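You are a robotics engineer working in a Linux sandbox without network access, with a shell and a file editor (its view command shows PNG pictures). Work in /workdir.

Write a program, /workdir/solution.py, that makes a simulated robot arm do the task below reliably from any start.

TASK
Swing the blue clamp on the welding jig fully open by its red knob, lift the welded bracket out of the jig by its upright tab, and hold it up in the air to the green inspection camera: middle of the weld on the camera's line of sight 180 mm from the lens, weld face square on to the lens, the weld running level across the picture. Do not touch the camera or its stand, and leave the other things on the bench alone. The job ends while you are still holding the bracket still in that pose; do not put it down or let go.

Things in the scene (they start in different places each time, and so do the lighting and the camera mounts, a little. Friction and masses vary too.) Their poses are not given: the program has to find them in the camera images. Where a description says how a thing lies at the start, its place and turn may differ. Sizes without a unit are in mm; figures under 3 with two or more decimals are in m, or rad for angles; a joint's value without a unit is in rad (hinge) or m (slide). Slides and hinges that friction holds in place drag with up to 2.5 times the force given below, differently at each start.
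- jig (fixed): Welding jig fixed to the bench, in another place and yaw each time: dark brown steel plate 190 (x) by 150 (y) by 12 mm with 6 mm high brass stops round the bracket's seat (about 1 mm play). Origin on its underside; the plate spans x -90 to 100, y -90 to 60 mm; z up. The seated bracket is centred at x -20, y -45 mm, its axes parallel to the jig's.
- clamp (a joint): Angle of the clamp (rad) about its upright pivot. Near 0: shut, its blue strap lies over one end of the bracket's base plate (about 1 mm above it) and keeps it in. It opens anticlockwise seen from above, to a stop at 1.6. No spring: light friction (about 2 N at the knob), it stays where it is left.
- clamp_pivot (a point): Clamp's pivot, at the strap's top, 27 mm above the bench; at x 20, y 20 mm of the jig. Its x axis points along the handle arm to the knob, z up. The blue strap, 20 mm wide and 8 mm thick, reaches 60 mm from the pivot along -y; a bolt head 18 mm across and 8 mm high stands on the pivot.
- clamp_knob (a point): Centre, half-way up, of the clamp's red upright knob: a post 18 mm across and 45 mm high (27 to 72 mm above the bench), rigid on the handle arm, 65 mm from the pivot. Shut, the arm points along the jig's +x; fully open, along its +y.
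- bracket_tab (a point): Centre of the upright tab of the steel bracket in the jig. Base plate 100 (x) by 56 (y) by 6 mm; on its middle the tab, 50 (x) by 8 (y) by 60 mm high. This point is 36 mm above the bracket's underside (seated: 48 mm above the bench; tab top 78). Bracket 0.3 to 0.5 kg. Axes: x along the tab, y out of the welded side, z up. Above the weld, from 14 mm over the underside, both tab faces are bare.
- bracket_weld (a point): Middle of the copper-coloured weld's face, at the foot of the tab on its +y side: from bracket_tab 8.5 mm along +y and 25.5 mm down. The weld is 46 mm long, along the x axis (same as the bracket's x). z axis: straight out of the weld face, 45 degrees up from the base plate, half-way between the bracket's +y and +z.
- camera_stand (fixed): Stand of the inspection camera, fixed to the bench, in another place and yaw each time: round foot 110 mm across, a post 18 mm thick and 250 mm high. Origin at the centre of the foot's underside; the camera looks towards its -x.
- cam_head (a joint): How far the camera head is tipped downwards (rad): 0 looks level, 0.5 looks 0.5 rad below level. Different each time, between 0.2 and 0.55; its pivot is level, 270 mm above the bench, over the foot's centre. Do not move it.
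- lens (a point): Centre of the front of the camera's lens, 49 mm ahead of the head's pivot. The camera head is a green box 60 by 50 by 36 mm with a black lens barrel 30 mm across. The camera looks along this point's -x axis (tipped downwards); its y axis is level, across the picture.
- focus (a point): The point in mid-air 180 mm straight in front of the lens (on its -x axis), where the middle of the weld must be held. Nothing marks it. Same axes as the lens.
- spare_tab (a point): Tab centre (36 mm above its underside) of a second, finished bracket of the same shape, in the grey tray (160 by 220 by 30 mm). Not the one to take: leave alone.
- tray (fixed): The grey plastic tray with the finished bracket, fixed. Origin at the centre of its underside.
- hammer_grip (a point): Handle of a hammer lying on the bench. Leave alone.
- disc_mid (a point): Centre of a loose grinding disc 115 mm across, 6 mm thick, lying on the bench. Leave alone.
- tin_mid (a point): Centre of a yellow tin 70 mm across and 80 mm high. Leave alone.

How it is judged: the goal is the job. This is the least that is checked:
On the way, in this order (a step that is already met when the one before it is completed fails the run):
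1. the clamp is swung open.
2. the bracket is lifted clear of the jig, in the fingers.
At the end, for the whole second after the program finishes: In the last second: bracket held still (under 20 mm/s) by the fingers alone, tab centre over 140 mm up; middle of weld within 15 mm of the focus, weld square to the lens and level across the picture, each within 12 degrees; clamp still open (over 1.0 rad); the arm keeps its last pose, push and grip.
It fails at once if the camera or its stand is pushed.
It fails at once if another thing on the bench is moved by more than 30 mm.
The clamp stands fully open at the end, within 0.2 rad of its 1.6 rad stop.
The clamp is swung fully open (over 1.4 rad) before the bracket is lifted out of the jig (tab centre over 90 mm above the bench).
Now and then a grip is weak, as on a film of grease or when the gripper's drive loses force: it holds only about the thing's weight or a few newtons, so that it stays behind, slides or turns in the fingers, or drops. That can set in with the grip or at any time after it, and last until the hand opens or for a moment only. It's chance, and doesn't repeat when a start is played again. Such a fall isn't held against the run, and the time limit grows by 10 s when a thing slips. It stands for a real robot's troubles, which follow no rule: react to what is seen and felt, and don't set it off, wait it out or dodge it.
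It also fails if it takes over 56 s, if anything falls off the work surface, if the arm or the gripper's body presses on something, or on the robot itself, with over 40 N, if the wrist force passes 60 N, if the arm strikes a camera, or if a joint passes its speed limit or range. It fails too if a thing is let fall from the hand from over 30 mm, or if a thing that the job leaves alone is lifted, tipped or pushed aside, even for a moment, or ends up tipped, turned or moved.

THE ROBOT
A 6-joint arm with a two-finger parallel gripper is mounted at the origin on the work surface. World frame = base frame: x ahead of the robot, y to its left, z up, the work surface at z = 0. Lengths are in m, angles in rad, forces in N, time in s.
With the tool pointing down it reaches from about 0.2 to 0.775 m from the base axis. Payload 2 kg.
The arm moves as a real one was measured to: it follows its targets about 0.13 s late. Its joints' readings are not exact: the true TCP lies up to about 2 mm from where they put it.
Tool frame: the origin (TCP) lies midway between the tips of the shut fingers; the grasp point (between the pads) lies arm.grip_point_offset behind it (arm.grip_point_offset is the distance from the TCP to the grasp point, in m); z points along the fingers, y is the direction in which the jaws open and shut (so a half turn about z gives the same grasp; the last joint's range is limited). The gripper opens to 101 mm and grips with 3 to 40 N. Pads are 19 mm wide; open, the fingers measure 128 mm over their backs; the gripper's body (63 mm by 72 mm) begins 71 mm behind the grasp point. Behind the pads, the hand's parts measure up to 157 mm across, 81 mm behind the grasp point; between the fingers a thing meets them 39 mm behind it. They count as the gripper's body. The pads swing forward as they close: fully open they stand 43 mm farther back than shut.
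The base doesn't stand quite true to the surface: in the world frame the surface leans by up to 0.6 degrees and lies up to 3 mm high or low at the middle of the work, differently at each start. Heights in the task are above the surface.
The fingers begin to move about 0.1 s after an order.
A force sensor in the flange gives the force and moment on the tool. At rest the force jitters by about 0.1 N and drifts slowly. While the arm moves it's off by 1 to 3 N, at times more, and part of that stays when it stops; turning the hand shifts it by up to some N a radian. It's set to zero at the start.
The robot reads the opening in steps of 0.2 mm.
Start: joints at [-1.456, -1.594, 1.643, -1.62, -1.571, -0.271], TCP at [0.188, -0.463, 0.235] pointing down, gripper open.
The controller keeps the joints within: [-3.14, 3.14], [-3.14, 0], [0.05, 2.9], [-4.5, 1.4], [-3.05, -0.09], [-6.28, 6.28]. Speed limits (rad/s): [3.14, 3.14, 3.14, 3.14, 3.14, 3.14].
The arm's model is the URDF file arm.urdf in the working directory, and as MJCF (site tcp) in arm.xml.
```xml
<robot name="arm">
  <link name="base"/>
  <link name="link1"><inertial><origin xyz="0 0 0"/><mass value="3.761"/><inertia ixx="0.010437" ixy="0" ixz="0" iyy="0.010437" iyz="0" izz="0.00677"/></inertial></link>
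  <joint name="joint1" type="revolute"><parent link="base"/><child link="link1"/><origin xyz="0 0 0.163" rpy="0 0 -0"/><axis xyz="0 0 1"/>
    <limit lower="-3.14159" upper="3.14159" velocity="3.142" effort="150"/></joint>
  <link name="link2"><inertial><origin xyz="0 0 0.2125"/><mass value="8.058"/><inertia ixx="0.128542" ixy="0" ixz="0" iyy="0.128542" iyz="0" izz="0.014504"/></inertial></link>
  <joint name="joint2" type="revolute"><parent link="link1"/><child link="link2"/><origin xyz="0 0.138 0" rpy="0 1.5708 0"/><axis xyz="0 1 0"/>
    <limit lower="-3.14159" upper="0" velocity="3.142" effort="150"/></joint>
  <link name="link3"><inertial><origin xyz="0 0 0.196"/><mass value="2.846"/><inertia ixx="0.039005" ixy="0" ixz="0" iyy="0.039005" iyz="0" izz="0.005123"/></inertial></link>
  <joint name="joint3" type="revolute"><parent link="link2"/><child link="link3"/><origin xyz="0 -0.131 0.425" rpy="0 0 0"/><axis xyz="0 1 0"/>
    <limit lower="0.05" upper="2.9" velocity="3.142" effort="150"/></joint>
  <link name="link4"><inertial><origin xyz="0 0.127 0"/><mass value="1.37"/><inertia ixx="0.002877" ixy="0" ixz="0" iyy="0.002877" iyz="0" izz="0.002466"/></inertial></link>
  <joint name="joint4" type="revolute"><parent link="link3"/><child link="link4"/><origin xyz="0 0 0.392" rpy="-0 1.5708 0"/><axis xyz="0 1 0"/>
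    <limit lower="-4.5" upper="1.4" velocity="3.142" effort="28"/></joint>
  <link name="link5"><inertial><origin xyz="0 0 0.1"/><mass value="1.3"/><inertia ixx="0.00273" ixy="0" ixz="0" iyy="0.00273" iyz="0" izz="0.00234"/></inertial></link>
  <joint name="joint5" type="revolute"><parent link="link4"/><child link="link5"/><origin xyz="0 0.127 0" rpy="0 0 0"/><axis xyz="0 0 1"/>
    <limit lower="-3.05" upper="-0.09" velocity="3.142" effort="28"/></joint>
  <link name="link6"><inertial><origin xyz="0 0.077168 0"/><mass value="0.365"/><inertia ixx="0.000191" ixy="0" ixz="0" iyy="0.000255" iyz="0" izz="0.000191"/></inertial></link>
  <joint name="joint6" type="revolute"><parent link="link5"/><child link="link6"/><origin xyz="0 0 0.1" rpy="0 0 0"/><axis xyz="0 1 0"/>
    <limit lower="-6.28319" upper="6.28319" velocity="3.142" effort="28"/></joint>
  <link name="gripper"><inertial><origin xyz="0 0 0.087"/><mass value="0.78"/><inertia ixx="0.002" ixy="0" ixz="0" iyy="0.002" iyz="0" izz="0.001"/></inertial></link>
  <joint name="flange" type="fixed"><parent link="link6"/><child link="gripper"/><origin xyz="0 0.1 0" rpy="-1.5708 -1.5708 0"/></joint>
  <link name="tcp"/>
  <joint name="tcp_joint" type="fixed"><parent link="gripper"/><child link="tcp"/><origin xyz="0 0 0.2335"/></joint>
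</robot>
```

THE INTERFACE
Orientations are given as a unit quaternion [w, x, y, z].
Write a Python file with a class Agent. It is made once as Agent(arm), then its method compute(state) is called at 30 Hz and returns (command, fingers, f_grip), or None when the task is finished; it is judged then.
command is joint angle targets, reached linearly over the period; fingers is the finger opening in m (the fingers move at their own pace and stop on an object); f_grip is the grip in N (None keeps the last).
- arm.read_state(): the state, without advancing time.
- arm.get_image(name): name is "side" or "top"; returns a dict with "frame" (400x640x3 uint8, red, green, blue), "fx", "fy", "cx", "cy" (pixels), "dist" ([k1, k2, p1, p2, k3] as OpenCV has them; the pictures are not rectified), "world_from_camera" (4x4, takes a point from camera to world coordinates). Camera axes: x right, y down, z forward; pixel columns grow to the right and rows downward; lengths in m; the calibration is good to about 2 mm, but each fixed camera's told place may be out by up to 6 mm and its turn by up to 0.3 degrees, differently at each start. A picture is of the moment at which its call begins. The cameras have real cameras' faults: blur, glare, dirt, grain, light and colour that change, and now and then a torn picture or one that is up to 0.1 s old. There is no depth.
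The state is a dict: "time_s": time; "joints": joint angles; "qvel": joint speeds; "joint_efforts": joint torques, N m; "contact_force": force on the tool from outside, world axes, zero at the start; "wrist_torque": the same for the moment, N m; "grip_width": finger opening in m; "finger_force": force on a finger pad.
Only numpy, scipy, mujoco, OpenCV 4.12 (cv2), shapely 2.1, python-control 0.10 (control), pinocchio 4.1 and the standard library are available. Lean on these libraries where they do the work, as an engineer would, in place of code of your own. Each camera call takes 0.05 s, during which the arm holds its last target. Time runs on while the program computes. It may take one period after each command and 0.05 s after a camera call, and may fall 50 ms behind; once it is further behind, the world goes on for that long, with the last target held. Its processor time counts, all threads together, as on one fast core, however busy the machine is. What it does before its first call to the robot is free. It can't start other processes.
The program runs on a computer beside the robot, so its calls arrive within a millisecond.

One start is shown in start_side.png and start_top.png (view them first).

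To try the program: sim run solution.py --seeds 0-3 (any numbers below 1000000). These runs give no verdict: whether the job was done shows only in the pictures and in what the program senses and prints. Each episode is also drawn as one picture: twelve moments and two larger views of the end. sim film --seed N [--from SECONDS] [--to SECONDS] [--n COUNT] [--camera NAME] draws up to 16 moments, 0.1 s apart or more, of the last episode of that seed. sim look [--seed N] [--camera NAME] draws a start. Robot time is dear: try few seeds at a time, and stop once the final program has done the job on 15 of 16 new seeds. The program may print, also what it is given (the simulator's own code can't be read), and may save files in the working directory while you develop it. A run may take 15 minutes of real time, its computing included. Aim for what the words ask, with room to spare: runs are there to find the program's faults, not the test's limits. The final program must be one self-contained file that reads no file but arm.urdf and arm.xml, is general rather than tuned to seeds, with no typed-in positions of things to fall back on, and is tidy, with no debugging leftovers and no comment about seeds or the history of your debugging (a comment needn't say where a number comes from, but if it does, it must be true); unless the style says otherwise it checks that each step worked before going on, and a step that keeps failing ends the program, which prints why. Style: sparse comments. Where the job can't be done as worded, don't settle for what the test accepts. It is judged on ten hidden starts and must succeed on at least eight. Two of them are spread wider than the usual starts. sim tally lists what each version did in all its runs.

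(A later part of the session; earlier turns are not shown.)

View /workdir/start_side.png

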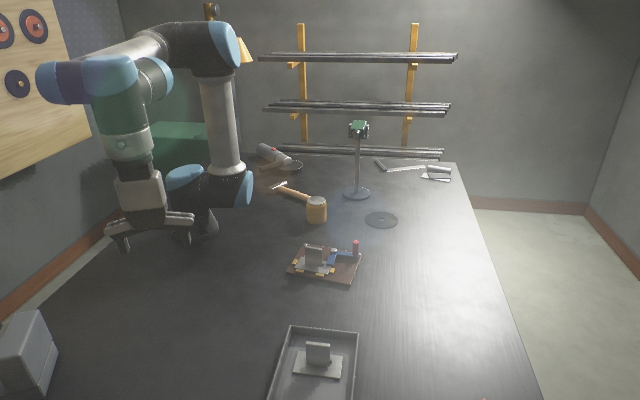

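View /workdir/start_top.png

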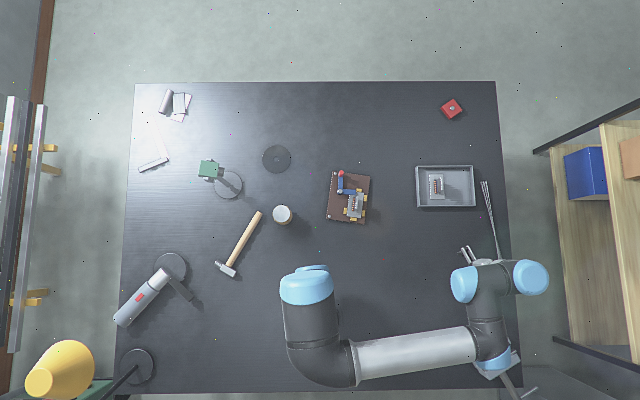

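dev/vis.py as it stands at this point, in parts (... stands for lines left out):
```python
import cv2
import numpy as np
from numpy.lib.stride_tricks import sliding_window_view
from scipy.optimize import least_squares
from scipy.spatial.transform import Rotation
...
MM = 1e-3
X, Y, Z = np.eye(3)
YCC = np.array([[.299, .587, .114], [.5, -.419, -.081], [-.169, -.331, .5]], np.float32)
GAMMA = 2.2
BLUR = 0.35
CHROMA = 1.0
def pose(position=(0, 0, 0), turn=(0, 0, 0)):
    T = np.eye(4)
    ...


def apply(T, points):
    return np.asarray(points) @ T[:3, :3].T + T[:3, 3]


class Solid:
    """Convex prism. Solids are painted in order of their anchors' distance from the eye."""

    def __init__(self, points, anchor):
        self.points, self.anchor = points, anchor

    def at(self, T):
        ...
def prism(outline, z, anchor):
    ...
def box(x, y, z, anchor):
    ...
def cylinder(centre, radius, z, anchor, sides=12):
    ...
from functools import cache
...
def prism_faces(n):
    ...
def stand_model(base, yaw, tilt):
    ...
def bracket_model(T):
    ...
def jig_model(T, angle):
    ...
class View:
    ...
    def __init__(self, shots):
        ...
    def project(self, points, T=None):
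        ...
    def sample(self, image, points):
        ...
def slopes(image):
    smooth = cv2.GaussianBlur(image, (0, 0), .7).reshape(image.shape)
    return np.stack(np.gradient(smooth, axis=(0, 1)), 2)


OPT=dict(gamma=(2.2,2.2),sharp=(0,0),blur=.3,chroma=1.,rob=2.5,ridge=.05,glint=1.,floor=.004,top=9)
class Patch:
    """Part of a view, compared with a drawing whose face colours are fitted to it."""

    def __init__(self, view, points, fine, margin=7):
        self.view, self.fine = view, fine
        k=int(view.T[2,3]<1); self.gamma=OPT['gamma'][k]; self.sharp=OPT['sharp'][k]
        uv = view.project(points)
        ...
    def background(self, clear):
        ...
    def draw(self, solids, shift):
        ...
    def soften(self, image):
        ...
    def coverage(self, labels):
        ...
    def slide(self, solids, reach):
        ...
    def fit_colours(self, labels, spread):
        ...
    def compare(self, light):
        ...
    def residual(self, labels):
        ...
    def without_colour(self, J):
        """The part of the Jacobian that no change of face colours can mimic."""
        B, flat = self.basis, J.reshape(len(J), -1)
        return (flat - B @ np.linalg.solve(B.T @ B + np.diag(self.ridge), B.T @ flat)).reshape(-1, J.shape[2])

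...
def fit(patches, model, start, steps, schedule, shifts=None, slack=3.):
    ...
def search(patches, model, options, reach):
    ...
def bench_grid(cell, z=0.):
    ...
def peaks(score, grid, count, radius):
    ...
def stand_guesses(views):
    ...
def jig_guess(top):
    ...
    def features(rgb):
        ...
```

```bash
cd /workdir; cat > dev/p1.py <<'E'
"""Open the jig's clamp, lift out the bracket and hold its weld up to the inspection camera."""
from functools import cache
from itertools import product

import cv2
import mujoco
import numpy as np
from numpy.lib.stride_tricks import sliding_window_view
from numpy.linalg import inv, norm
from scipy.optimize import least_squares
from scipy.spatial.transform import Rotation

cv2.setNumThreads(1)

MM = 1e-3
DT = 1 / 30
X, Y, Z = np.eye(3)
CUBE = np.array(list(product((-1, 1), repeat=3)))
YCC = np.float32([[.299, .587, .114], [.5, -.419, -.081], [-.169, -.331, .5]])
GAMMA = 1.5


def pose(position=(0, 0, 0), turn=(0, 0, 0)):
    T = np.eye(4)
    T[:3, :3] = cv2.Rodrigues(np.array(turn, float))[0]
    T[:3, 3] = position
    return T


def apply(T, points):
    return np.asarray(points) @ T[:3, :3].T + T[:3, 3]


def between(A, B):
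    """Shift and rotation vector, in world axes, that take pose A to pose B."""
    return B[:3, 3] - A[:3, 3], Rotation.from_matrix(B[:3, :3] @ A[:3, :3].T).as_rotvec()


# In the jig's frame.
SEAT = pose((-.02, -.045, .012))
PIVOT = np.array([.02, .02, 0])
JIG_MIDDLE = np.array([0, -.02, .02])
KNOB_ARM, CLAMP_STOP = .065, 1.6
# In the bracket's frame. The fingertips stop short of the lens's view of the weld.
WELD = pose((0, .0085, .0105), -np.pi / 4 * X)
TAB_GRIP = pose((0, 0, .033), np.pi * X)
HEAD_HEIGHT, FOCUS_DISTANCE = .27, .049 + .18
HALF_TURN = pose(turn=np.pi * Z)


class Failure(Exception):
    pass


# ---------------------------------------------------------------- shapes (sizes in mm)

class Solid:
    """Convex prism. Solids are painted in order of their anchors' distance from the eye."""

    def __init__(self, points, anchor):
        self.points, self.anchor = points, anchor

    def at(self, T):
        return Solid(apply(T, self.points), apply(T, self.anchor))


def corners(solids):
    return np.vstack([s.points for s in solids])


def prism(outline, z, anchor, top=None):
    points = [(*p, z[0]) for p in outline] + [(*p, z[1]) for p in (outline if top is None else top)]
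    return Solid(np.array(points) * MM, np.array(anchor) * MM)


@cache
def box(x, y, z, anchor, taper=0):
    outline = np.array([(x[0], y[0]), (x[1], y[0]), (x[1], y[1]), (x[0], y[1])])
    return prism(outline, z, anchor, outline - taper * np.sign(outline))


@cache
def cylinder(centre, radius, z, anchor, sides=12):
    a = (np.arange(sides) + .5) * 2 * np.pi / sides
    return prism(centre + radius / np.sinc(1 / sides) * np.c_[np.cos(a), np.sin(a)], z, anchor)


@cache
def prism_faces(n):
    faces = [np.array([i, (i + 1) % n, n + (i + 1) % n, n + i]) for i in range(n)]
    faces += [np.arange(n)[::-1], np.arange(n, 2 * n)]
    return faces, np.array([f[:3] for f in faces]).T


def stand_model(centre, yaw, tilt, bevelled=True):
    """The head's rounded edges are drawn either as bevels or as a slightly smaller sharp box."""
    yoke = pose(centre, yaw * Z)
    head = yoke @ pose(turn=-tilt * Y)
    lens = head @ pose(turn=-np.pi / 2 * Y)
    stand = [cylinder((0, 0), 9, (-260, -32), (0, 0, -300), 8),
             box((-8, 8), (-35, 35), (-32, -26), (0, 0, -200)),
             box((-8, 8), (27.5, 35), (-26, 13.5), (0, 1, 0)),
             box((-8, 8), (-35, -27.5), (-26, 13.5), (0, -1, 0))]
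    if bevelled:
        body = [box((-30, 30), (-25, 25), (-18, 15.5), (0, 0, 0)),
                box((-30, 30), (-25, 25), (15.5, 18), (0, 0, .001), 2.5)]
    else:
        body = [box((-29.3, 29.3), (-24.3, 24.3), (-17.3, 17.3), (0, 0, 0))]
    barrel = [cylinder((0, 0), 15, (30, 47), (0, 0, 10)), cylinder((0, 0), 11.5, (47, 49), (0, 0, 12))]
    return [s.at(T) for T, group in ((yoke, stand), (head, body), (lens, barrel)) for s in group]


def bracket_model(T):
    weld = prism([(4, 6), (13, 6), (4, 15)], (-23, 23), (.5, 20, 0))
    along_x = pose(turn=np.full(3, 2 * np.pi / 27 ** .5))
    return [box((-50, 50), (-28, 28), (0, 6), (0, 0, 0)).at(T),
            box((-25, 25), (-4, 4), (6, 66), (0, 0, 20)).at(T), weld.at(T @ along_x)]


def jig_model(T, angle, loaded=True):
    fixed = [box((-90, 100), (-90, 60), (0, 12), (-20, -45, -300)),
             box((-81, -71), (-57, -33), (12, 18), (-21, -45, 12)),
             box((31, 41), (-66, -46), (12, 18), (-19, -45, 12)),
             box((-62, -38), (-84, -74), (12, 18), (-20, -46, 12)),
             box((-2, 22), (-84, -74), (12, 18), (-20, -46, 12)),
             box((-62, -38), (-16, -6), (12, 18), (-20, -44, 12)),
             cylinder((-78, 48), 6, (12, 16), (-20, -45, -200), 6),
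             cylinder((88, 48), 6, (12, 16), (-20, -45, -200), 6)]
    clamp = [box((-10, 10), (-60, 10), (19, 27), (-20, -45, 20)),
             box((10, 72), (-8, 8), (19, 27), (-20, -45, 19)),
             cylinder((0, 0), 9, (27, 35), (-20, -45, 22), 8),
             cylinder((65, 0), 9, (27, 72), (-20, -45, 23), 8)]
    swing = pose(PIVOT, angle * Z)
    clamp = [Solid(apply(swing, s.points), s.anchor) for s in clamp]
    return [s.at(T) for s in fixed + clamp] + (bracket_model(T @ SEAT) if loaded else [])


# ---------------------------------------------------------------- matching shapes to pictures

class View:
    """Several shots from one fixed camera, averaged without the torn ones."""

    def __init__(self, shots):
        frames = np.array([s["frame"] for s in shots])
        edges = np.diff(frames[:, ::4, ::4, 1].astype(np.float32), axis=2).reshape(len(shots), -1)
        agree = np.median(np.nan_to_num(np.corrcoef(edges)), axis=1)
        self.image = frames[agree >= .9 * np.median(agree)].mean(0, dtype=np.float32) / 255
        s = shots[0]
        self.focal, self.centre = np.array([s["fx"], s["fy"]]), np.array([s["cx"], s["cy"]])
        self.dist, self.T = s["dist"], np.array(s["world_from_camera"])

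    def project(self, points, T=None):
        T = self.T if T is None else T
        p = (points - T[:3, 3]) @ T[:3, :3]
        x, y = p[..., 0] / p[..., 2], p[..., 1] / p[..., 2]
        k1, k2, p1, p2, k3 = self.dist
        r = x * x + y * y
        k = 1 + r * (k1 + r * (k2 + r * k3)) + 2 * (p1 * y + p2 * x)
        return np.stack([x * k + p2 * r, y * k + p1 * r], -1) * self.focal + self.centre


def sample(image, pixels):
    return cv2.remap(image, pixels.astype(np.float32), None, cv2.INTER_LINEAR,
                     borderMode=cv2.BORDER_REPLICATE)


def blur(image, sigma):
    return cv2.GaussianBlur(image, (0, 0), sigma).reshape(image.shape) if sigma else image


def grow(mask, size):
    return cv2.dilate(mask.astype(np.uint8), np.ones((size, size), np.uint8)) > 0


def slopes(image):
    return np.stack(np.gradient(blur(image, .7), axis=(0, 1)), 2)


class Patch:
    """Part of a view, compared with a drawing whose face colours are fitted to it."""

    def __init__(self, view, points, fine, margin):
        self.view, self.fine = view, fine
        uv = view.project(points)
        limit = np.array(view.image.shape[1::-1])
        least = 2 * margin + 4
        self.corner = np.clip(np.floor(uv.min(0)).astype(int) - margin, 0, limit - least)
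        end = np.clip(np.ceil(uv.max(0)).astype(int) + margin, self.corner + least, limit)
        self.seen = view.image[self.corner[1]:end[1], self.corner[0]:end[0]] + .02
        self.light = self.seen ** GAMMA
        self.h, self.w = self.seen.shape[:2]
        self.pixel = np.arange(self.h * self.w).reshape(self.h, -1).repeat(fine, 0).repeat(fine, 1)
        edges = slopes(self.seen @ YCC.T * np.float32([1, 2, 2]))
        size = np.sqrt((edges ** 2).sum((2, 3), keepdims=True))
        edges /= size + np.percentile(size, 80) + 1e-4
        self.edges = edges / (norm(edges) + 1e-6)
        self.streak = self.streak_kernel()

    def streak_kernel(self):
        left, right = self.seen[:, :5].mean((1, 2)), self.seen[:, -5:].mean((1, 2))
        rows = np.arange(self.h)
        drop = min(np.linspace(-.12, .12, 25),
                   key=lambda d: np.diff(np.interp(rows + d * (self.w - 5), rows, right) - left).std())
        v, u = np.mgrid[-4:5, -16:17]
        return np.exp(-.5 * (u / 5) ** 2 - .5 * ((v - drop * u) / .35) ** 2).astype(np.float32)

    def background(self, clear):
        """Carries the clear pixels in behind the drawing, along the background's streaks."""
        known = np.dstack([self.light * clear[..., None], clear]).astype(np.float32)
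        known = cv2.filter2D(known, -1, self.streak) + .01 * blur(known, 1.5) + .003 * blur(known, 6)
        return (known[..., :3] / np.maximum(known[..., 3:], 1e-5)).clip(0, 1.1)

    def draw(self, solids, shift=0):
        """Supersampled picture of face numbers; 0 is the background."""
        labels = np.zeros(self.pixel.shape, np.uint8)
        uv = self.view.project(corners(solids)) + shift - self.corner
        uv = ((uv + .5) * self.fine - .5) * 16
        sides = np.array([len(s.points) // 2 for s in solids])
        first, ends = np.cumsum([1, *(sides + 2)]), np.cumsum([0, *(2 * sides)])
        for i in np.argsort(-norm([s.anchor for s in solids] - self.view.T[:3, 3], axis=1)):
            p = uv[ends[i]:ends[i + 1]]
            faces, (a, b, c) = prism_faces(sides[i])
            e, f = p[b] - p[a], p[c] - p[a]
            p = np.rint(p).astype(np.int32)
            for k in np.flatnonzero(e[:, 0] * f[:, 1] < e[:, 1] * f[:, 0]):
                cv2.fillConvexPoly(labels, p[faces[k]], int(first[i] + k), shift=4)
        return labels

    def coverage(self, labels):
        faces, area = int(labels.max()) + 2, self.h * self.w
        cover = np.bincount((self.pixel * faces + labels).ravel(), minlength=area * faces).reshape(area, -1)
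        shown = np.flatnonzero(np.r_[True, True, cover[:, 2:].any(0)])
        return cover[:, shown].reshape(self.h, self.w, -1).astype(np.float32) / self.fine ** 2, shown

    def slide(self, solids, reach):
        """The largest share of the edges seen that the drawing explains, and its whole-pixel shift."""
        cover = self.coverage(self.draw(solids))[0][..., 1:]
        area = cover.sum((0, 1))
        drawn = slopes(cover[reach:-reach, reach:-reach, area >= min(1.5, area.max())])
        v, u, k = np.nonzero(np.abs(drawn).max(3) > .05)
        if not len(v):
            return 0., np.zeros(2)
        A = drawn[v, u, k]
        seen = sliding_window_view(self.edges, (2 * reach + 1,) * 2, (0, 1))[v, u, k]
        b = A.T @ seen.reshape(len(A), -1)
        score = b * (inv(A.T @ A + .1 * np.eye(A.shape[1], dtype=np.float32)) @ b)
        _, best, _, at = cv2.minMaxLoc(score.sum(0).reshape(seen.shape[1:]).sum(0))
        return best, np.array(at, float) - reach

    def fit_colours(self, labels, spread):
        """Robustly fits a colour to each face; returns the weighted residual."""
        cover, shown = self.coverage(labels)
        inside = cover[..., 0] < .8
        if not inside.any():
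            raise Failure("the thing looked for is outside the picture")
        self.spread, self.near = spread, grow(inside, 5)
        empty = self.background(~grow(inside, 3))
        self.behind = cover[..., :1] * empty
        A, light = cover[self.near][:, 1:], self.light[self.near]
        want = light - self.behind[self.near]
        level, trust = light.mean(1), np.ones(len(A), np.float32)
        for _ in range(3):
            gain = (.5 * (level + light.mean(1)) + .003) ** (1 / GAMMA - 1)
            B = A.T * (trust * gain ** 2)
            prior = (B @ light) / (B.sum(1) + 1e-9)[:, None]
            ridge = .05 * (prior.mean(1) + .003) ** (2 / GAMMA - 2)
            colours = np.linalg.solve(B @ A + np.diag(ridge), B @ want + ridge[:, None] * prior).clip(0)
            drawn = cover[..., 1:] @ colours + self.behind
            level = drawn[self.near].mean(1)
            everywhere = self.compare(drawn)
            error = everywhere[self.near]
            size = norm(error, axis=1)
            noise = np.median(size) + .004
            tolerance = np.where(error[:, 0] < 0, 1.7 * noise, 2.5 * noise)  # glints count for less
            trust = 1 / (1 + (size / tolerance).astype(np.float32) ** 2)
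        self.palette = np.zeros((256, 3), np.float32)
        self.palette[shown[1:]] = colours
        self.scale = (np.sqrt(trust) / noise)[:, None]
        basis = np.zeros_like(cover[..., 1:])
        basis[self.near] = A * gain[:, None]
        self.basis, self.ridge = blur(basis, spread)[self.near] * self.scale, ridge / noise ** 2
        self.misfit = size.mean() / (norm(self.compare(empty)[self.near], axis=1).mean() + 1e-6)
        self.cost = np.log1p((everywhere ** 2).sum(2) / .04 ** 2).sum()
        return error * self.scale

    def compare(self, light):
        shade = np.maximum(light, 1e-5) ** (1 / GAMMA)
        shade += .15 * (shade - blur(shade, 1))  # the cameras sharpen brightness and smear colour
        error = (shade - self.seen) @ YCC.T
        error[..., 1:] = blur(error[..., 1:], 1)
        return blur(error, self.spread)

    def residual(self, solids, shift):
        light = cv2.resize(self.palette.take(self.draw(solids, shift), 0), (self.w, self.h),
                           interpolation=cv2.INTER_AREA)
        return self.compare(light + self.behind)[self.near] * self.scale

    def without_colour(self, J):
        """The part of the Jacobian that no change of face colours can mimic."""
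        B, flat = self.basis, J.reshape(len(J), -1)
        flat = flat - B @ np.linalg.solve(B.T @ B + np.diag(self.ridge), B.T @ flat)
        return flat.reshape(-1, J.shape[2])


def search(patches, model, options, reach):
    """Score, parameters and pixel shifts of the option that explains the patches best."""
    found = []
    for option in options:
        solids = model(*option)
        scores, shifts = zip(*(patch.slide(solids, reach) for patch in patches))
        found.append((sum(scores), np.array(option), np.array(shifts)))
    return max(found, key=lambda f: f[0])


def fit(patches, model, start, shifts, steps, spreads, slack=3.):
    """Gauss-Newton fit of model(*p), and of a pixel shift per patch, one round per blur in spreads."""
    p, shifts, n = np.array(start, float), np.array(shifts, float), len(start)
    for spread in spreads:
        solids = model(*p)
        probes = [(model(*(p + d)), model(*(p - d))) for d in np.diag(steps) / 2]
        H = np.diag(np.r_[np.full(n, .3), np.full(shifts.size, (.5 / slack) ** 2)])
        g = np.r_[np.zeros(n), shifts.ravel() * .5 / slack ** 2]
        for i, (patch, shift) in enumerate(zip(patches, shifts)):
            r = patch.fit_colours(patch.draw(solids, shift), spread).ravel()
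            pairs = [((a, shift), (b, shift)) for a, b in probes]
            pairs += [((solids, shift + d), (solids, shift - d)) for d in np.eye(2) / 4]
            J = np.dstack([patch.residual(*a) - patch.residual(*b) for a, b in pairs])
            K = patch.without_colour(J)
            J = J.reshape(K.shape)
            own = np.r_[:n, n + 2 * i, n + 2 * i + 1]
            H[np.ix_(own, own)] += K.T @ J
            g[own] += J.T @ r
        move = np.clip(-1.4 * np.linalg.solve(H, g), -1 - 2 * spread, 1 + 2 * spread)
        p += move[:n] * steps
        shifts += move[n:].reshape(-1, 2) / 2
    return sum(patch.cost for patch in patches), p, shifts


# ---------------------------------------------------------------- finding things

def bench_grid(cell, z=0.):
    x, y = np.meshgrid(np.arange(.1, .9, cell), np.arange(-.7, .8, cell))
    return np.dstack([x, y, np.full_like(x, z)])


def peaks(score, grid, count, radius):
    score = score.astype(np.float32)
    for _ in range(count):
        at = cv2.minMaxLoc(score)[3]
        yield grid[at[1], at[0]]
        cv2.circle(score, at, radius, -1e9, -1)


def pixels_of(views, point, shifts=0):
    return np.array([view.project(point) for view in views]) + shifts


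def triangulate(views, pixels, start):
    return least_squares(lambda p: (pixels_of(views, p) - pixels).ravel(), start).x


def head_guesses(views):
    """Places where the views show a thin upright post with something green on top."""
    grid = bench_grid(.006)
    total = 0
    for view in views:
        image = blur(view.image, .7)
        grey = image @ YCC[0]
        busy = cv2.blur(np.abs(grey - cv2.blur(grey, (9, 9))), (15, 15)) + .004
        across = np.cross(grid - view.T[:3, 3], Z)
        across *= .016 / norm(across, axis=2, keepdims=True)
        aside = view.project(grid + across + .12 * Z) - view.project(grid + .12 * Z)
        green = cv2.blur(image[..., 1] - image[..., ::2].max(2), (7, 7))
        green -= cv2.blur(green, (35, 35))
        score = np.clip(sample(green, view.project(grid + HEAD_HEIGHT * Z)) / .08, 0, .6)
        for z in np.linspace(.04, .2, 7):
            uv = view.project(grid + z * Z)
            left, right = (sample(grey, uv + side) - sample(grey, uv) for side in (aside, -aside))
            ridge = np.maximum(np.minimum(left, right), np.minimum(-left, -right))
            score += np.clip(ridge / sample(busy, uv), 0, 1.5) / 10.5
        total = total + blur(cv2.dilate(score, np.ones((3, 3))), 1)
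    return peaks(total, grid + HEAD_HEIGHT * Z, 3, 8)


def find_head(views):
    """Pixels of the inspection camera's pivot, its yaw and its tilt."""
    def model(yaw, tilt, bevelled=True):
        return stand_model(centre, yaw, tilt, bevelled)

    def plain(yaw, tilt):
        return model(yaw, tilt, False)

    for centre in head_guesses(views):
        coarse = [Patch(view, centre + .04 * CUBE, 3, 11) for view in views]
        score, (yaw, _), shifts = search(coarse, plain, product(np.arange(0, 6.28, .2), [.375]), 10)
        if score > .28:
            break
    else:
        raise Failure("cannot find the inspection camera")
    centre = triangulate(views, pixels_of(views, centre, shifts), centre)
    coarse, fine = ([Patch(view, centre + .04 * CUBE, n, 6) for view in views] for n in (3, 10))
    steps, trials = (.06, .06), []
    for tilt in (.24, .33, .42, .51):
        _, p, shifts = search(coarse, model, product(yaw + np.linspace(-.15, .15, 4), [tilt]), 5)
        trials.append(fit(fine, model, p, shifts, steps, [.6] * 2 + [0] * 4))
    _, p, shifts = min(trials, key=lambda trial: trial[0])
    _, p, shifts = fit(fine, model, p, shifts, steps, [0] * 8)
    _, q, others = fit(fine, plain, p, shifts, steps, [0] * 8)
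    yaw, tilt = .6 * p + .4 * q
    return pixels_of(views, centre, .6 * shifts + .4 * others), yaw, np.clip(tilt, .2, .55)


def jig_guess(top):
    """Place and yaw at which the jig's colours, seen from above, match best."""
    def features(rgb):
        f = rgb @ YCC.T * np.float32([.3, 1, 1])
        return blur(f, .8) - blur(f, 6)

    cell, half = .005, 26
    grid = bench_grid(cell, .018)
    scene = features(sample(cv2.medianBlur(top.image, 3), top.project(grid)))
    brown, brass, steel = (.45, .35, .33), (.9, .75, .4), (.7, .7, .7)
    blue, red = (.35, .5, .8), (.9, .35, .35)
    colours = [brown] + [brass] * 5 + [steel] * 2 + [blue, blue, steel, red, steel]
    found = []
    for yaw in np.arange(-np.pi, np.pi, .15):
        template = np.full((2 * half + 1, 2 * half + 1, 3), .38, np.float32)
        parts = zip(jig_model(pose(turn=yaw * Z), 0), colours)
        for solid, colour in sorted(parts, key=lambda part: part[0].points[-1, 2]):
            outline = solid.points[:len(solid.points) // 2, :2] / cell + half
            cv2.fillConvexPoly(template, np.int32(outline * 16), colour, shift=4)
        _, score, _, at = cv2.minMaxLoc(cv2.matchTemplate(scene, features(template), cv2.TM_CCOEFF_NORMED))
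        found.append((score, grid[at[1] + half, at[0] + half] * (1, 1, 0), yaw))
    return max(found, key=lambda f: f[0])[1:]


def find_jig(views):
    """Pixels of the jig's middle, its yaw and the clamp's angle."""
    def model(yaw, angle):
        return jig_model(pose(place, yaw * Z), angle)

    place, yaw = jig_guess(views[0])
    patches = [Patch(view, corners(model(yaw, 0)), 4, 10) for view in views]
    score, p, shifts = search(patches, model, product(yaw + np.array([-.06, 0, .06]), [.05]), 8)
    if score < .55:
        raise Failure("cannot find the jig")
    _, (yaw, angle), shifts = fit(patches, model, p, shifts, (.02, .04), [.7, 0, 0, 0])
    return pixels_of(views, apply(pose(place, yaw * Z), JIG_MIDDLE), shifts), yaw, angle


class Survey:
    """Jig, inspection camera, bench and camera mounts, adjusted together to what was seen and felt."""

    SPREAD = np.r_[([.003] * 3 + [.0025] * 3) * 2, .002, .005, .005]

    def __init__(self, views):
        self.views, self.told = views, [view.T for view in views]
        self.jig_pixels, self.jig_yaw, self.clamp = find_jig(views)
        self.head_pixels, self.head_yaw, self.head_tilt = find_head(views)
        self.touches = []
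        places = [triangulate(views, px, .5 * X)[:2] for px in (self.jig_pixels, self.head_pixels)]
        self.x = np.r_[np.zeros(15), np.ravel(places)]
        self.adjust()
        if np.abs(self.errors(self.x)).max() > 5:
            raise Failure("the two cameras disagree about the jig or the inspection camera")

    def errors(self, x):
        self.mounts = [T @ pose(e[:3], e[3:]) for T, e in zip(self.told, x[:12].reshape(2, 6))]
        self.bench = pose(.5 * X + x[12] * Z, (*x[13:15], 0)) @ pose(-.5 * X)
        self.jig = self.bench @ pose((*x[15:17], 0), self.jig_yaw * Z)
        self.head = apply(self.bench, (*x[17:], HEAD_HEIGHT))
        points = np.array([apply(self.jig, JIG_MIDDLE), self.head])
        seen = [view.project(points, T) - pixels for view, T, *pixels
                in zip(self.views, self.mounts, self.jig_pixels, self.head_pixels)]
        felt = [apply(inv(self.jig), point)[axis] - value for point, axis, value in self.touches]
        return np.r_[x[:15] / self.SPREAD, np.ravel(seen) / .4, np.array(felt) / .0018]

    def adjust(self):
        self.x = least_squares(self.errors, self.x, x_scale=.003, max_nfev=4).x
        self.errors(self.x)

    def touched(self, point, axis, value):
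        """Notes that a world point was felt to lie at the given value along an axis of the jig."""
        self.touches = [t for t in self.touches if t[1] != axis] + [(point, axis, value)]
        self.adjust()

    def inspection_pose(self):
        """The bracket's pose with its weld at the focus, level and facing the lens."""
        head = pose(self.head, self.head_yaw * Z) @ pose(turn=-self.head_tilt * Y)
        weld = pose(-FOCUS_DISTANCE * X)
        weld[:3, :3] = np.c_[-Y, -Z, X]
        return head @ weld @ inv(WELD)


E
cat > dev/p2.py <<'E'
E
cat > dev/p3.py <<'E'
# ---------------------------------------------------------------- moving

class Kinematics:
    def __init__(self):
        self.model = mujoco.MjModel.from_xml_path("arm.xml")
        self.data = mujoco.MjData(self.model)
        self.site = self.model.site("tcp").id

    def forward(self, q):
        self.data.qpos[:] = q
        mujoco.mj_kinematics(self.model, self.data)
        T = pose(self.data.site_xpos[self.site])
        T[:3, :3] = self.data.site_xmat[self.site].reshape(3, 3)
        return T

    def inverse(self, T, q):
        J = np.zeros((6, 6))
        low, high = self.model.jnt_range.T
        for _ in range(40):
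            error = np.concatenate(between(self.forward(q), T))
            if norm(error) < 1e-5 and np.all((q > low + .03) & (q < high - .03)):
                return q
            mujoco.mj_comPos(self.model, self.data)
            mujoco.mj_jacSite(self.model, self.data, J[:3], J[3:], self.site)
            step = np.linalg.solve(J.T @ J + 1e-6 * np.eye(6), J.T @ error)
            q = q + step / max(1, norm(step) / .4)
        raise Failure("a pose is out of the arm's reach")


class Agent:
    def __init__(self, arm):
        self.arm, self.kinematics = arm, Kinematics()
        self.survey = None
        self.script = self.run()

    def compute(self, state):
        self.state = state
        self.force, self.width = np.array(state["contact_force"]), state["grip_width"]
        self.hand = self.kinematics.forward(state["joints"])
        try:
            next(self.script)
        except StopIteration:
            return None
        except Failure as why:
            print("Giving up:", why)
            return None
        return self.q, self.opening, self.squeeze

    def aim(self, T):
        q = self.kinematics.inverse(T, self.q)
        self.q = self.q + (q - self.q) / max(1, np.abs(q - self.q).max() / (2.4 * DT))
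        self.target = T

    def wait(self, seconds):
        """Holds still; returns the mean force over the last few ticks."""
        forces = []
        for _ in range(round(seconds / DT)):
            yield
            forces.append(self.force)
        return np.mean(forces[-3:], axis=0)

    def move(self, goal, speed=.25, stop=lambda: False):
        """Smooth straight move; returns False if stop() cut it short."""
        start = self.target
        shift, turn = between(start, goal)
        ticks = int((.3 + max(norm(shift) / speed, norm(turn) / 1.1)) / DT)
        for t in np.linspace(0, 1, ticks + 1)[1:]:
            if stop():
                return False
            s = t ** 3 * (10 - 15 * t + 6 * t * t)
            T = pose(turn=s * turn) @ start
            T[:3, 3] = start[:3, 3] + s * shift
            self.aim(T)
            yield
        return True

    def descend(self, goal, speed=.07):
        """Guarded move; returns False, and stays there, if the hand meets something."""
        rest = yield from self.wait(.25)
        if (yield from self.move(goal, speed, lambda: norm(self.force - rest) > 9)):
            return True
        self.aim(self.hand)
        return False

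    def nearest_grip(self, T):
        return min((T, T @ HALF_TURN), key=lambda G: norm(between(self.target, G)[1]))

    def look(self, count=3):
        shots = [[self.arm.get_image(name) for name in ("top", "side")] for _ in range(count)]
        views = [View(series) for series in zip(*shots)]
        if self.survey:
            for view, T in zip(views, self.survey.mounts):
                view.T = T
        return views

    def pinch(self, thickness):
        """Closes lightly, giving way sideways until the thing is centred between the pads."""
        rest = yield from self.wait(.3)
        self.opening, self.squeeze = 0., 8.
        calm = 0
        for _ in range(round(2.5 / DT)):
            jaw, before = self.target[:3, 1], self.width
            push = (self.force - rest) @ jaw
            self.aim(pose(jaw * np.clip(.0012 * (push - np.clip(push, -.7, .7)), -.012, .012) * DT) @ self.target)
            yield
            still = abs(self.width - before) < .0003 and self.width < thickness + .003
            calm = calm + 1 if still and abs(push) < 2 else 0
            if calm >= 5:
                break
        return abs(self.width - thickness) < .004

    def knob_pose(self, angle, out=0.):
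        return self.survey.jig @ pose(PIVOT, angle * Z) @ pose((KNOB_ARM + out, 0, .044), np.pi * X)

    def swing_clamp(self):
        angle = self.survey.clamp
        flip = inv(self.knob_pose(angle)) @ self.nearest_grip(self.knob_pose(angle))
        grip = self.knob_pose(angle) @ flip
        self.opening = .046
        yield from self.move(pose(.055 * Z) @ grip)
        if (yield from self.descend(grip)) and (yield from self.pinch(.018)):
            rest, out, drag, rate = self.force, 0., [], 0.
            while angle < CLAMP_STOP + .2:
                radial = self.knob_pose(angle)[:3, 0]
                load, against = (self.force - rest) @ radial, (self.force - rest) @ np.cross(radial, Z)
                drag.append(against)
                if against > 22 or angle > 1.4 and against > np.median(drag[-20:]) + 4:
                    if angle > 1.4:
                        felt = self.hand[:3, 3]
                    break
                out += np.clip(.001 * (load - np.clip(load, -3, 3)), -.01, .01) * DT
                rate = min(rate + 3 * DT, np.clip(3 * (1.48 - angle), .14, 1.))
                angle += rate * DT
                self.aim(self.knob_pose(angle, out) @ flip)
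                yield
            print('stop', angle, out, apply(inv(self.survey.jig), self.hand[:3, 3]))
            self.aim(self.hand)
        self.opening = .046
        yield from self.wait(.4)
        yield from self.move(pose(.06 * Z) @ self.target)
        self.survey.touched(felt, 0, PIVOT[0] + KNOB_ARM * np.cos(CLAMP_STOP))

    def run(self):
        self.q, self.target = np.array(self.state["joints"]), self.hand
        self.opening, self.squeeze = self.width, 20.
        self.survey = Survey(self.look(10))
        yield
        yield from self.swing_clamp()
        grip = self.nearest_grip(self.survey.jig @ SEAT @ TAB_GRIP)
        self.opening = .036
        yield from self.move(pose(.06 * Z) @ grip)
        yield from self.wait(.2)
        self.look()
        yield from self.descend(grip)
        yield from self.pinch(.008)
        print('tab', apply(inv(self.survey.jig), self.hand[:3, 3]))
        self.squeeze = 40.
        yield from self.wait(.3)
        self.survey.touched(self.hand[:3, 3], 1, SEAT[1, 3])
        self.held = inv(self.hand) @ self.survey.jig @ SEAT
        yield from self.move(pose(.03 * Z) @ self.target, .05)
        yield from self.move(pose(.11 * Z) @ self.target)
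        yield from self.wait(.3)
        self.look()
        yield from self.move(self.survey.inspection_pose() @ inv(self.held), .15)
        yield from self.wait(.5)
        self.look()
E
cat > dev/rec.py <<'E'


import pickle
np.set_printoptions(precision=4,suppress=True,linewidth=200)
class Tap:
    def __init__(s,arm): s.arm=arm; s.shots=[]
    def get_image(s,n):
        d=s.arm.get_image(n); s.shots.append(d); return d
Base=Agent
class Agent(Base):
    def __init__(s,arm):
        Base.__init__(s,Tap(arm)); s.log=[]; s.looks=[]
    def look(s,*a):
        s.arm.shots=[]; v=Base.look(s,*a); sv=s.survey
        s.looks.append(dict(t=s.state['time_s'],shots=s.arm.shots,hand=s.hand,held=getattr(s,'held',None),mounts=[x.T for x in v],jig=sv and sv.jig,width=s.width)); return v
    def compute(s,st):
        try: r=Base.compute(s,st)
        except Exception:
            import traceback; print(traceback.format_exc()); r=None
        g=s.script; names=[]
        while g is not None: names.append(g.gi_code.co_name); g=g.gi_yieldfrom
        s.log.append(dict(st,hand=s.hand,target=s.target,ph='/'.join(names[1:])))
        if r is None:
            key='%.6f'%s.looks[0]['mounts'][0][0,3]; print('KEY',key)
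            sv={k:v for k,v in vars(s.survey).items() if k!='views'} if s.survey else None
            pickle.dump(dict(log=s.log,looks=s.looks,sv=sv),open(f'/workdir/data/k_{key}.pkl','wb'))
        return r
E
cat > dev/go.sh <<'E'
cd /workdir; cat dev/p1.py dev/p2.py dev/p3.py > solution.py; cat solution.py dev/rec.py $2 > dev/trial.py
sim run dev/trial.py --seeds $1 | tee log | grep -v KEY
awk '/^seed/{s=$2+0} /KEY/{print "mv data/k_"$2".pkl data/r"s".pkl"}' log | sh
E
cat > dev/tr.py <<'E'
import pickle,sys,numpy as np
np.set_printoptions(precision=1,suppress=True,linewidth=200,floatmode='fixed')
d=pickle.load(open(f'data/r{sys.argv[1]}.pkl','rb'));a,b,n=map(float,sys.argv[2:5])
for l in [l for l in d['log'] if a<=l['time_s']<=b][::int(n)]:
    print('%.2f'%l['time_s'],l['ph'][-22:],l['hand'][:3,3]*1e3,'F',l['contact_force'],'M',l['wrist_torque']*100,'w%.1f f%.1f'%(l['grip_width']*1e3,l['finger_force']))
E
bash dev/go.sh 0-1; python3 dev/tr.py 0 0 60 5
```

```text
seed 0: ran (24.39 s, 2.36 s of it while the program computed)
  peaks (forces smoothed over 0.04 s; joint_speed as a share of its limit): {'wrist_N': 15.7, 'joint_speed': 0.61}
  printed:
    stop 1.6372716121314925 -0.0024012956564441594 [0.0173 0.0839 0.0442]
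    tab [-0.0199 -0.0452  0.0452]
seed 1: ran (23.02 s, 1.69 s of it while the program computed)
  peaks (forces smoothed over 0.04 s; joint_speed as a share of its limit): {'wrist_N': 13.22, 'joint_speed': 0.62}
  printed:
    stop 1.605019047636199 -0.0046058664145423745 [0.0199 0.0793 0.0448]
    tab [-0.0196 -0.0481  0.0456]
seed 0 drawn, picture: /workdir/pics/film_26_0.png
seed 1 drawn, picture: /workdir/pics/film_26_1.png
2 run
0.00  [ 188.1 -463.2  235.0] F [0.0 0.0 0.0] M [-0.0 -0.1  0.1] w100.8 f0.0
3.52 swing_clamp/move [ 188.2 -463.2  235.0] F [ 0.3 -0.1 -0.3] M [-1.2  1.4 -0.9] w99.2 f0.0
3.69 swing_clamp/move [ 190.7 -461.9  234.1] F [-0.6 -0.3 -0.1] M [-2.7  6.3  0.2] w84.8 f0.0
3.86 swing_clamp/move [ 201.4 -456.4  230.7] F [-1.0 -0.4  0.3] M [-3.4  9.6 -0.3] w61.5 f0.0
4.03 swing_clamp/move [ 223.9 -444.9  223.4] F [-1.6  0.4  0.2] M [-2.6 10.6  1.5] w46.0 f0.0
4.19 swing_clamp/move [ 259.3 -426.8  212.1] F [-1.4 -1.0  0.2] M [-3.6 11.5  0.8] w46.0 f0.0
4.36 swing_clamp/move [ 305.8 -402.9  197.1] F [-2.3 -0.0 -0.6] M [-1.3 11.6  1.5] w46.0 f0.0
4.53 swing_clamp/move [ 360.0 -374.9  179.7] F [-2.4  1.0 -0.3] M [-0.6 11.2  1.1] w46.0 f0.0
4.69 swing_clamp/move [ 417.6 -345.0  161.2] F [-3.9 -0.9  0.4] M [ 1.7 10.4  1.8] w46.0 f0.0
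4.86 swing_clamp/move [ 473.7 -315.8  143.0] F [-3.6 -0.7 -0.4] M [-1.6 10.4  1.9] w46.0 f0.0
5.03 swing_clamp/move [ 523.6 -289.6  126.9] F [-4.2 -0.2 -0.4] M [1.8 8.3 1.9] w46.0 f0.0
5.19 swing_clamp/move [ 563.5 -268.6  113.9] F [-5.1 -1.4 -0.3] M [2.3 8.9 2.2] w46.0 f0.0
5.36 swing_clamp/move [ 590.9 -254.1  104.9] F [-5.3 -0.2  0.5] M [ 0.9 11.5  1.8] w46.0 f0.0
5.53 swing_clamp/move [ 605.9 -246.2  100.0] F [-5.6 -0.9  0.2] M [ 0.8 12.2  3.5] w46.0 f0.0
5.69 ing_clamp/descend/wait [ 610.9 -243.6   98.4] F [-5.9 -0.8  0.1] M [-1.7 16.9  4.2] w46.0 f0.0
5.86 ing_clamp/descend/wait [ 611.5 -243.4   98.2] F [-5.9 -0.5  0.0] M [-2.1 17.9  2.2] w46.0 f0.0
6.03 ing_clamp/descend/move [ 611.6 -243.4   98.2] F [-5.8 -0.6  0.1] M [-2.1 19.1  4.3] w46.0 f0.0
6.19 ing_clamp/descend/move [ 611.7 -243.4   96.6] F [-5.9 -0.9 -0.0] M [-4.0 20.2  2.9] w46.0 f0.0
6.36 ing_clamp/descend/move [ 611.7 -243.4   89.0] F [-5.7 -0.7  0.4] M [-1.8 18.0  2.3] w46.0 f0.0
6.53 ing_clamp/descend/move [ 611.7 -243.4   75.3] F [-6.2 -1.1 -0.1] M [-1.6 17.8  2.9] w46.0 f0.0
6.69 ing_clamp/descend/move [ 611.6 -243.3   60.0] F [-5.1 -0.4  0.2] M [-2.2 18.6  3.3] w46.0 f0.0
6.86 ing_clamp/descend/move [ 611.5 -243.3   48.6] F [-6.0 -0.6  0.0] M [-2.2 18.9  4.4] w46.0 f0.0
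7.03 swing_clamp/pinch/wait [ 611.5 -243.3   43.9] F [-5.7 -0.7 -0.3] M [-3.1 20.1  3.9] w46.0 f0.0
7.19 swing_clamp/pinch/wait [ 611.6 -243.3   43.3] F [-5.7 -0.6  0.4] M [-1.7 19.4  4.3] w46.0 f0.0
7.36 swing_clamp/pinch [ 611.6 -243.3   43.2] F [-5.8 -0.6 -0.0] M [-2.6 19.9  3.0] w46.0 f0.0
7.53 swing_clamp/pinch [ 611.6 -243.3   43.2] F [-5.9 -0.6 -0.1] M [-2.5 18.1  4.4] w30.4 f0.0
7.69 swing_clamp/pinch [ 611.6 -243.4   43.3] F [-6.3 -0.4  1.3] M [-8.3 48.0  4.8] w17.5 f9.8
7.86 swing_clamp [ 611.6 -243.4   43.3] F [-7.0 -1.0  1.3] M [-14.7  52.4   4.0] w17.5 f9.8
8.03 swing_clamp [ 612.5 -241.9   43.3] F [-8.6 -3.1  1.2] M [-68.1  95.9  -6.0] w17.5 f9.8
8.19 swing_clamp [ 615.7 -235.7   43.4] F [-8.9 -3.7  1.3] M [-90.7  80.9  -7.6] w17.5 f9.7
8.36 swing_clamp [ 619.2 -226.1   43.4] F [-9.7 -6.5  0.7] M [-107.0   72.2   -6.2] w17.5 f9.7
8.53 swing_clamp [ 621.2 -215.5   43.5] F [-10.6  -6.2   0.1] M [-118.7   65.7   -2.9] w17.5 f9.7
8.69 swing_clamp [ 621.4 -204.7   43.5] F [-10.3  -8.2  -0.7] M [-128.7   36.2   -2.5] w17.5 f9.6
8.86 swing_clamp [ 619.8 -194.0   43.6] F [-8.9 -9.3 -2.5] M [-126.3  -28.5   -0.3] w17.5 f9.5
9.03 swing_clamp [ 616.4 -183.8   43.6] F [ -7.0 -10.2  -2.4] M [-107.9  -95.9    1.1] w17.5 f9.4
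9.19 swing_clamp [ 611.4 -174.3   43.7] F [ -5.0 -10.8  -3.5] M [ -67.7 -157.1    3.8] w17.5 f9.3
9.36 swing_clamp [ 606.2 -167.3   43.7] F [-4.1 -9.1 -4.0] M [ -25.0 -180.5    5.5] w17.5 f9.3
9.53 swing_clamp [ 602.6 -163.3   43.7] F [-3.5 -9.0 -4.1] M [  16.9 -197.1    5.8] w17.5 f9.3
9.69 swing_clamp [ 600.3 -161.1   43.8] F [-2.8 -8.4 -3.2] M [  49.0 -214.0    7.2] w17.5 f9.4
9.86 swing_clamp [ 598.8 -159.8   43.8] F [-3.2 -8.0 -3.1] M [  70.5 -220.7    5.6] w17.5 f9.4
10.03 swing_clamp [ 597.6 -158.9   43.8] F [-2.8 -7.5 -3.7] M [  86.7 -223.4    7.5] w17.5 f9.4
10.19 swing_clamp [ 596.4 -157.9   43.8] F [-2.3 -7.1 -2.6] M [  95.3 -223.0    6.0] w17.5 f9.4
10.36 swing_clamp [ 595.3 -157.0   43.8] F [-2.4 -8.2 -2.7] M [  96.2 -221.6    7.8] w17.5 f9.4
10.53 swing_clamp [ 594.1 -156.2   43.8] F [-2.4 -7.5 -2.8] M [ 110.5 -225.2    8.5] w17.5 f9.4
10.69 swing_clamp [ 592.8 -155.3   43.8] F [-2.1 -7.3 -2.2] M [ 124.3 -224.6    5.2] w17.5 f9.4
10.86 swing_clamp [ 591.6 -154.5   43.8] F [-2.3 -7.1 -2.3] M [ 136.2 -223.1    6.8] w17.5 f9.5
11.03 swing_clamp [ 590.3 -153.8   43.8] F [-2.0 -6.9 -2.4] M [ 147.4 -230.8    7.6] w17.5 f9.4
11.19 swing_clamp/wait [ 589.4 -153.4   43.9] F [  4.6 -11.4  -7.8] M [  12.9 -435.0   16.7] w17.5 f9.0
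11.36 swing_clamp/wait [ 589.3 -153.4   43.8] F [-10.5 -13.6  -0.3] M [-47.6  34.7  15.4] w28.9 f0.0
11.53 swing_clamp/wait [ 589.5 -153.4   43.9] F [-10.3 -13.7  -0.3] M [-48.1  35.1  16.6] w46.0 f0.0
11.69 swing_clamp/move [ 589.4 -153.3   44.4] F [-10.5 -13.8  -0.6] M [-48.4  32.9  16.7] w46.0 f0.0
11.86 swing_clamp/move [ 589.3 -153.3   59.3] F [-10.7 -13.7  -0.8] M [-46.3  34.9  17.8] w46.0 f0.0
12.03 swing_clamp/move [ 589.8 -153.5   89.2] F [-10.3 -14.2   0.0] M [-47.2  34.7  16.5] w46.0 f0.0
12.19 move [ 589.7 -153.5  102.7] F [-10.2 -13.6  -0.2] M [-47.1  35.3  16.6] w46.0 f0.0
12.36 move [ 588.6 -154.2  103.8] F [ -9.8 -13.3  -0.6] M [-44.8  33.1  16.6] w36.0 f0.0
12.53 move [ 583.8 -158.2  103.9] F [ -9.7 -13.3  -0.3] M [-46.0  28.5  16.9] w36.0 f0.0
12.69 move [ 573.7 -166.9  103.9] F [ -9.0 -15.3  -0.2] M [-48.6  26.5  18.3] w36.0 f0.0
12.86 move [ 558.5 -179.9  104.0] F [ -7.6 -16.8  -0.6] M [-56.1  23.0  18.3] w36.0 f0.0
13.03 move [ 540.3 -195.5  104.1] F [ -4.8 -19.0  -0.3] M [-61.9  18.3  18.3] w36.0 f0.0
13.19 move [ 521.8 -211.3  104.1] F [ -2.4 -18.2   0.0] M [-64.6   8.6  17.8] w36.0 f0.0
13.36 move [ 505.8 -224.9  104.2] F [  0.0 -18.6  -0.4] M [-65.9   2.5  16.5] w36.0 f0.0
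13.53 move [ 494.6 -234.4  104.2] F [  0.9 -17.9  -0.2] M [-63.9  -0.8  16.1] w36.0 f0.0
13.69 move [ 489.0 -239.2  104.2] F [  2.1 -17.5   0.1] M [-62.7  -6.8  14.8] w36.0 f0.0
13.86 wait [ 487.5 -240.4  104.2] F [  1.9 -17.9  -0.3] M [-60.9  -7.5  14.3] w36.0 f0.0
14.32 descend/wait [ 487.4 -240.5  104.2] F [  2.4 -17.4  -0.3] M [-60.5  -7.8  15.4] w36.0 f0.0
14.49 descend/wait [ 487.4 -240.5  104.2] F [  2.3 -17.4  -0.2] M [-60.2  -6.9  14.6] w36.0 f0.0
14.66 descend/move [ 487.4 -240.5  104.1] F [  1.9 -17.5  -0.1] M [-60.7  -8.6  14.9] w36.0 f0.0
14.82 descend/move [ 487.5 -240.5  101.7] F [  2.0 -17.6   0.3] M [-61.3  -8.3  15.0] w36.0 f0.0
14.99 descend/move [ 487.5 -240.6   93.2] F [  2.0 -17.8   0.3] M [-60.6  -6.4  13.9] w36.0 f0.0
15.16 descend/move [ 487.5 -240.5   78.9] F [  1.6 -17.7  -0.2] M [-63.0  -7.6  14.4] w36.0 f0.0
15.32 descend/move [ 487.4 -240.5   63.1] F [  1.7 -17.7  -0.5] M [-61.6  -8.3  14.9] w36.0 f0.0
15.49 descend/move [ 487.3 -240.5   50.9] F [  1.7 -17.9  -0.2] M [-61.5  -6.3  13.2] w36.0 f0.0
15.66 pinch/wait [ 487.3 -240.4   45.2] F [  2.7 -17.9  -0.8] M [-60.5  -8.9  14.9] w36.0 f0.0
15.82 pinch/wait [ 487.4 -240.5   44.3] F [  2.3 -17.7  -0.3] M [-60.1  -9.4  15.6] w36.0 f0.0
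15.99 pinch [ 487.4 -240.5   44.2] F [  2.1 -17.7   0.0] M [-60.9  -8.6  14.4] w36.0 f0.0
16.16 pinch [ 487.4 -240.5   44.2] F [  2.4 -17.4  -0.3] M [-60.7  -8.8  15.4] w24.6 f0.0
16.32 pinch [ 487.4 -240.7   44.3] F [  1.0 -18.4   2.4] M [-77.4  24.1  23.3] w7.8 f8.4
16.49 wait [ 487.5 -240.8   44.5] F [  1.1 -18.7   5.1] M [-86.4  28.6  21.3] w6.9 f37.2
16.66 wait [ 487.5 -240.9   44.5] F [  1.3 -18.6   3.8] M [-88.7  28.3  22.1] w6.9 f36.7
16.82 move [ 487.5 -240.8   44.5] F [  1.4 -18.7   3.7] M [-89.8  24.6  22.0] w6.9 f36.7
16.99 move [ 487.0 -240.5   44.9] F [  1.5 -19.0  -5.7] M [-101.5   15.0   19.3] w6.9 f35.2
17.16 move [ 486.9 -240.4   50.2] F [  1.3 -18.4  -5.5] M [-90.9  10.1  18.5] w6.9 f35.3
17.32 move [ 487.1 -240.3   59.9] F [  1.7 -17.8  -5.8] M [-62.0  -7.9  14.3] w6.9 f35.3
17.49 move [ 487.1 -240.4   69.0] F [  2.0 -18.1  -5.5] M [-63.7  -8.5  14.3] w6.9 f35.3
17.66 move [ 487.2 -240.3   73.2] F [  1.7 -17.7  -5.5] M [-61.8  -7.5  14.4] w6.9 f35.3
17.82 move [ 486.9 -240.2   76.5] F [  2.3 -17.8  -6.7] M [-60.1  -7.0  14.1] w6.9 f35.3
17.99 move [ 486.9 -240.2  100.0] F [  1.7 -17.1  -6.7] M [-61.4  -7.5  15.2] w6.9 f35.3
18.16 move [ 487.4 -240.6  142.3] F [  1.7 -18.1  -5.3] M [-61.2  -9.1  15.3] w6.9 f35.3
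18.32 move [ 487.6 -240.7  174.9] F [  2.3 -18.0  -3.1] M [-62.0  -8.6  14.9] w6.9 f35.4
18.49 wait [ 487.3 -240.5  183.1] F [  2.2 -17.8  -4.8] M [-61.7  -9.1  16.2] w6.9 f35.4
18.66 move [ 487.2 -240.4  183.7] F [  2.4 -17.8  -5.6] M [-62.4  -9.3  14.8] w6.9 f35.4
19.12 move [ 487.2 -240.2  183.7] F [  2.2 -18.2  -5.0] M [-63.1  -8.9  14.9] w6.9 f35.4
19.29 move [ 487.0 -239.0  183.8] F [  1.8 -18.4  -5.5] M [-66.4  -8.8  13.8] w6.9 f35.3
19.46 move [ 486.5 -234.1  183.9] F [  1.9 -18.2  -5.0] M [-68.2 -10.8  14.5] w6.9 f35.3
19.62 move [ 485.6 -224.1  184.1] F [  2.3 -18.0  -5.1] M [-67.1 -10.8  15.7] w6.9 f35.3
19.79 move [ 484.1 -207.8  184.4] F [  1.8 -18.2  -5.1] M [-64.1 -11.3  16.3] w6.9 f35.3
19.96 move [ 481.9 -185.0  185.0] F [  2.3 -18.5  -4.3] M [-57.3 -14.4  16.6] w6.9 f35.3
20.12 move [ 479.2 -156.0  185.6] F [  2.5 -18.7  -4.5] M [-48.9 -17.7  15.0] w6.9 f35.3
20.29 move [ 476.0 -121.6  186.4] F [  2.7 -18.0  -4.3] M [-37.8 -22.4  16.3] w6.9 f35.3
20.46 move [472.4 -83.0 187.3] F [  2.5 -17.7  -4.6] M [-27.2 -24.7  17.4] w6.9 f35.3
20.62 move [468.5 -41.6 188.2] F [  3.3 -18.0  -5.1] M [-14.5 -29.9  18.7] w6.9 f35.3
20.79 move [464.4   0.9 189.2] F [  3.1 -18.2  -4.2] M [ -1.4 -31.3  19.0] w6.9 f35.3
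20.96 move [460.4  42.9 190.2] F [  3.9 -17.6  -3.6] M [ 12.4 -35.0  19.4] w6.9 f35.3
21.12 move [456.6  82.8 191.1] F [  4.0 -16.6  -3.5] M [ 23.8 -38.4  20.7] w6.9 f35.3
21.29 move [453.1 118.9 191.9] F [  3.8 -16.0  -4.1] M [ 37.1 -40.1  20.4] w6.9 f35.3
21.46 move [450.0 150.1 192.6] F [  3.6 -16.3  -3.9] M [ 46.6 -41.1  19.6] w6.9 f35.3
21.62 move [447.6 175.4 193.2] F [  4.2 -16.5  -3.6] M [ 52.7 -43.2  19.9] w6.9 f35.3
21.79 move [445.7 194.2 193.6] F [  4.2 -15.8  -3.2] M [ 58.4 -43.4  21.3] w6.9 f35.3
21.96 move [444.5 206.6 193.8] F [  4.4 -15.7  -3.5] M [ 61.8 -43.5  19.6] w6.9 f35.4
22.12 move [443.8 213.4 194.0] F [  4.1 -16.7  -3.3] M [ 59.3 -45.3  21.8] w6.9 f35.4
22.29 wait [443.6 215.8 194.0] F [  4.2 -16.7  -3.7] M [ 57.7 -45.0  20.7] w6.9 f35.4
22.46 wait [443.6 216.2 194.1] F [  4.3 -16.3  -3.5] M [ 56.8 -45.4  21.6] w6.9 f35.3
22.62 wait [443.6 216.2 194.1] F [  4.5 -16.8  -3.3] M [ 56.1 -45.0  22.2] w6.9 f35.3
22.79  [443.6 216.2 194.1] F [  4.2 -16.5  -3.5] M [ 54.4 -44.9  21.8] w6.9 f35.3
```

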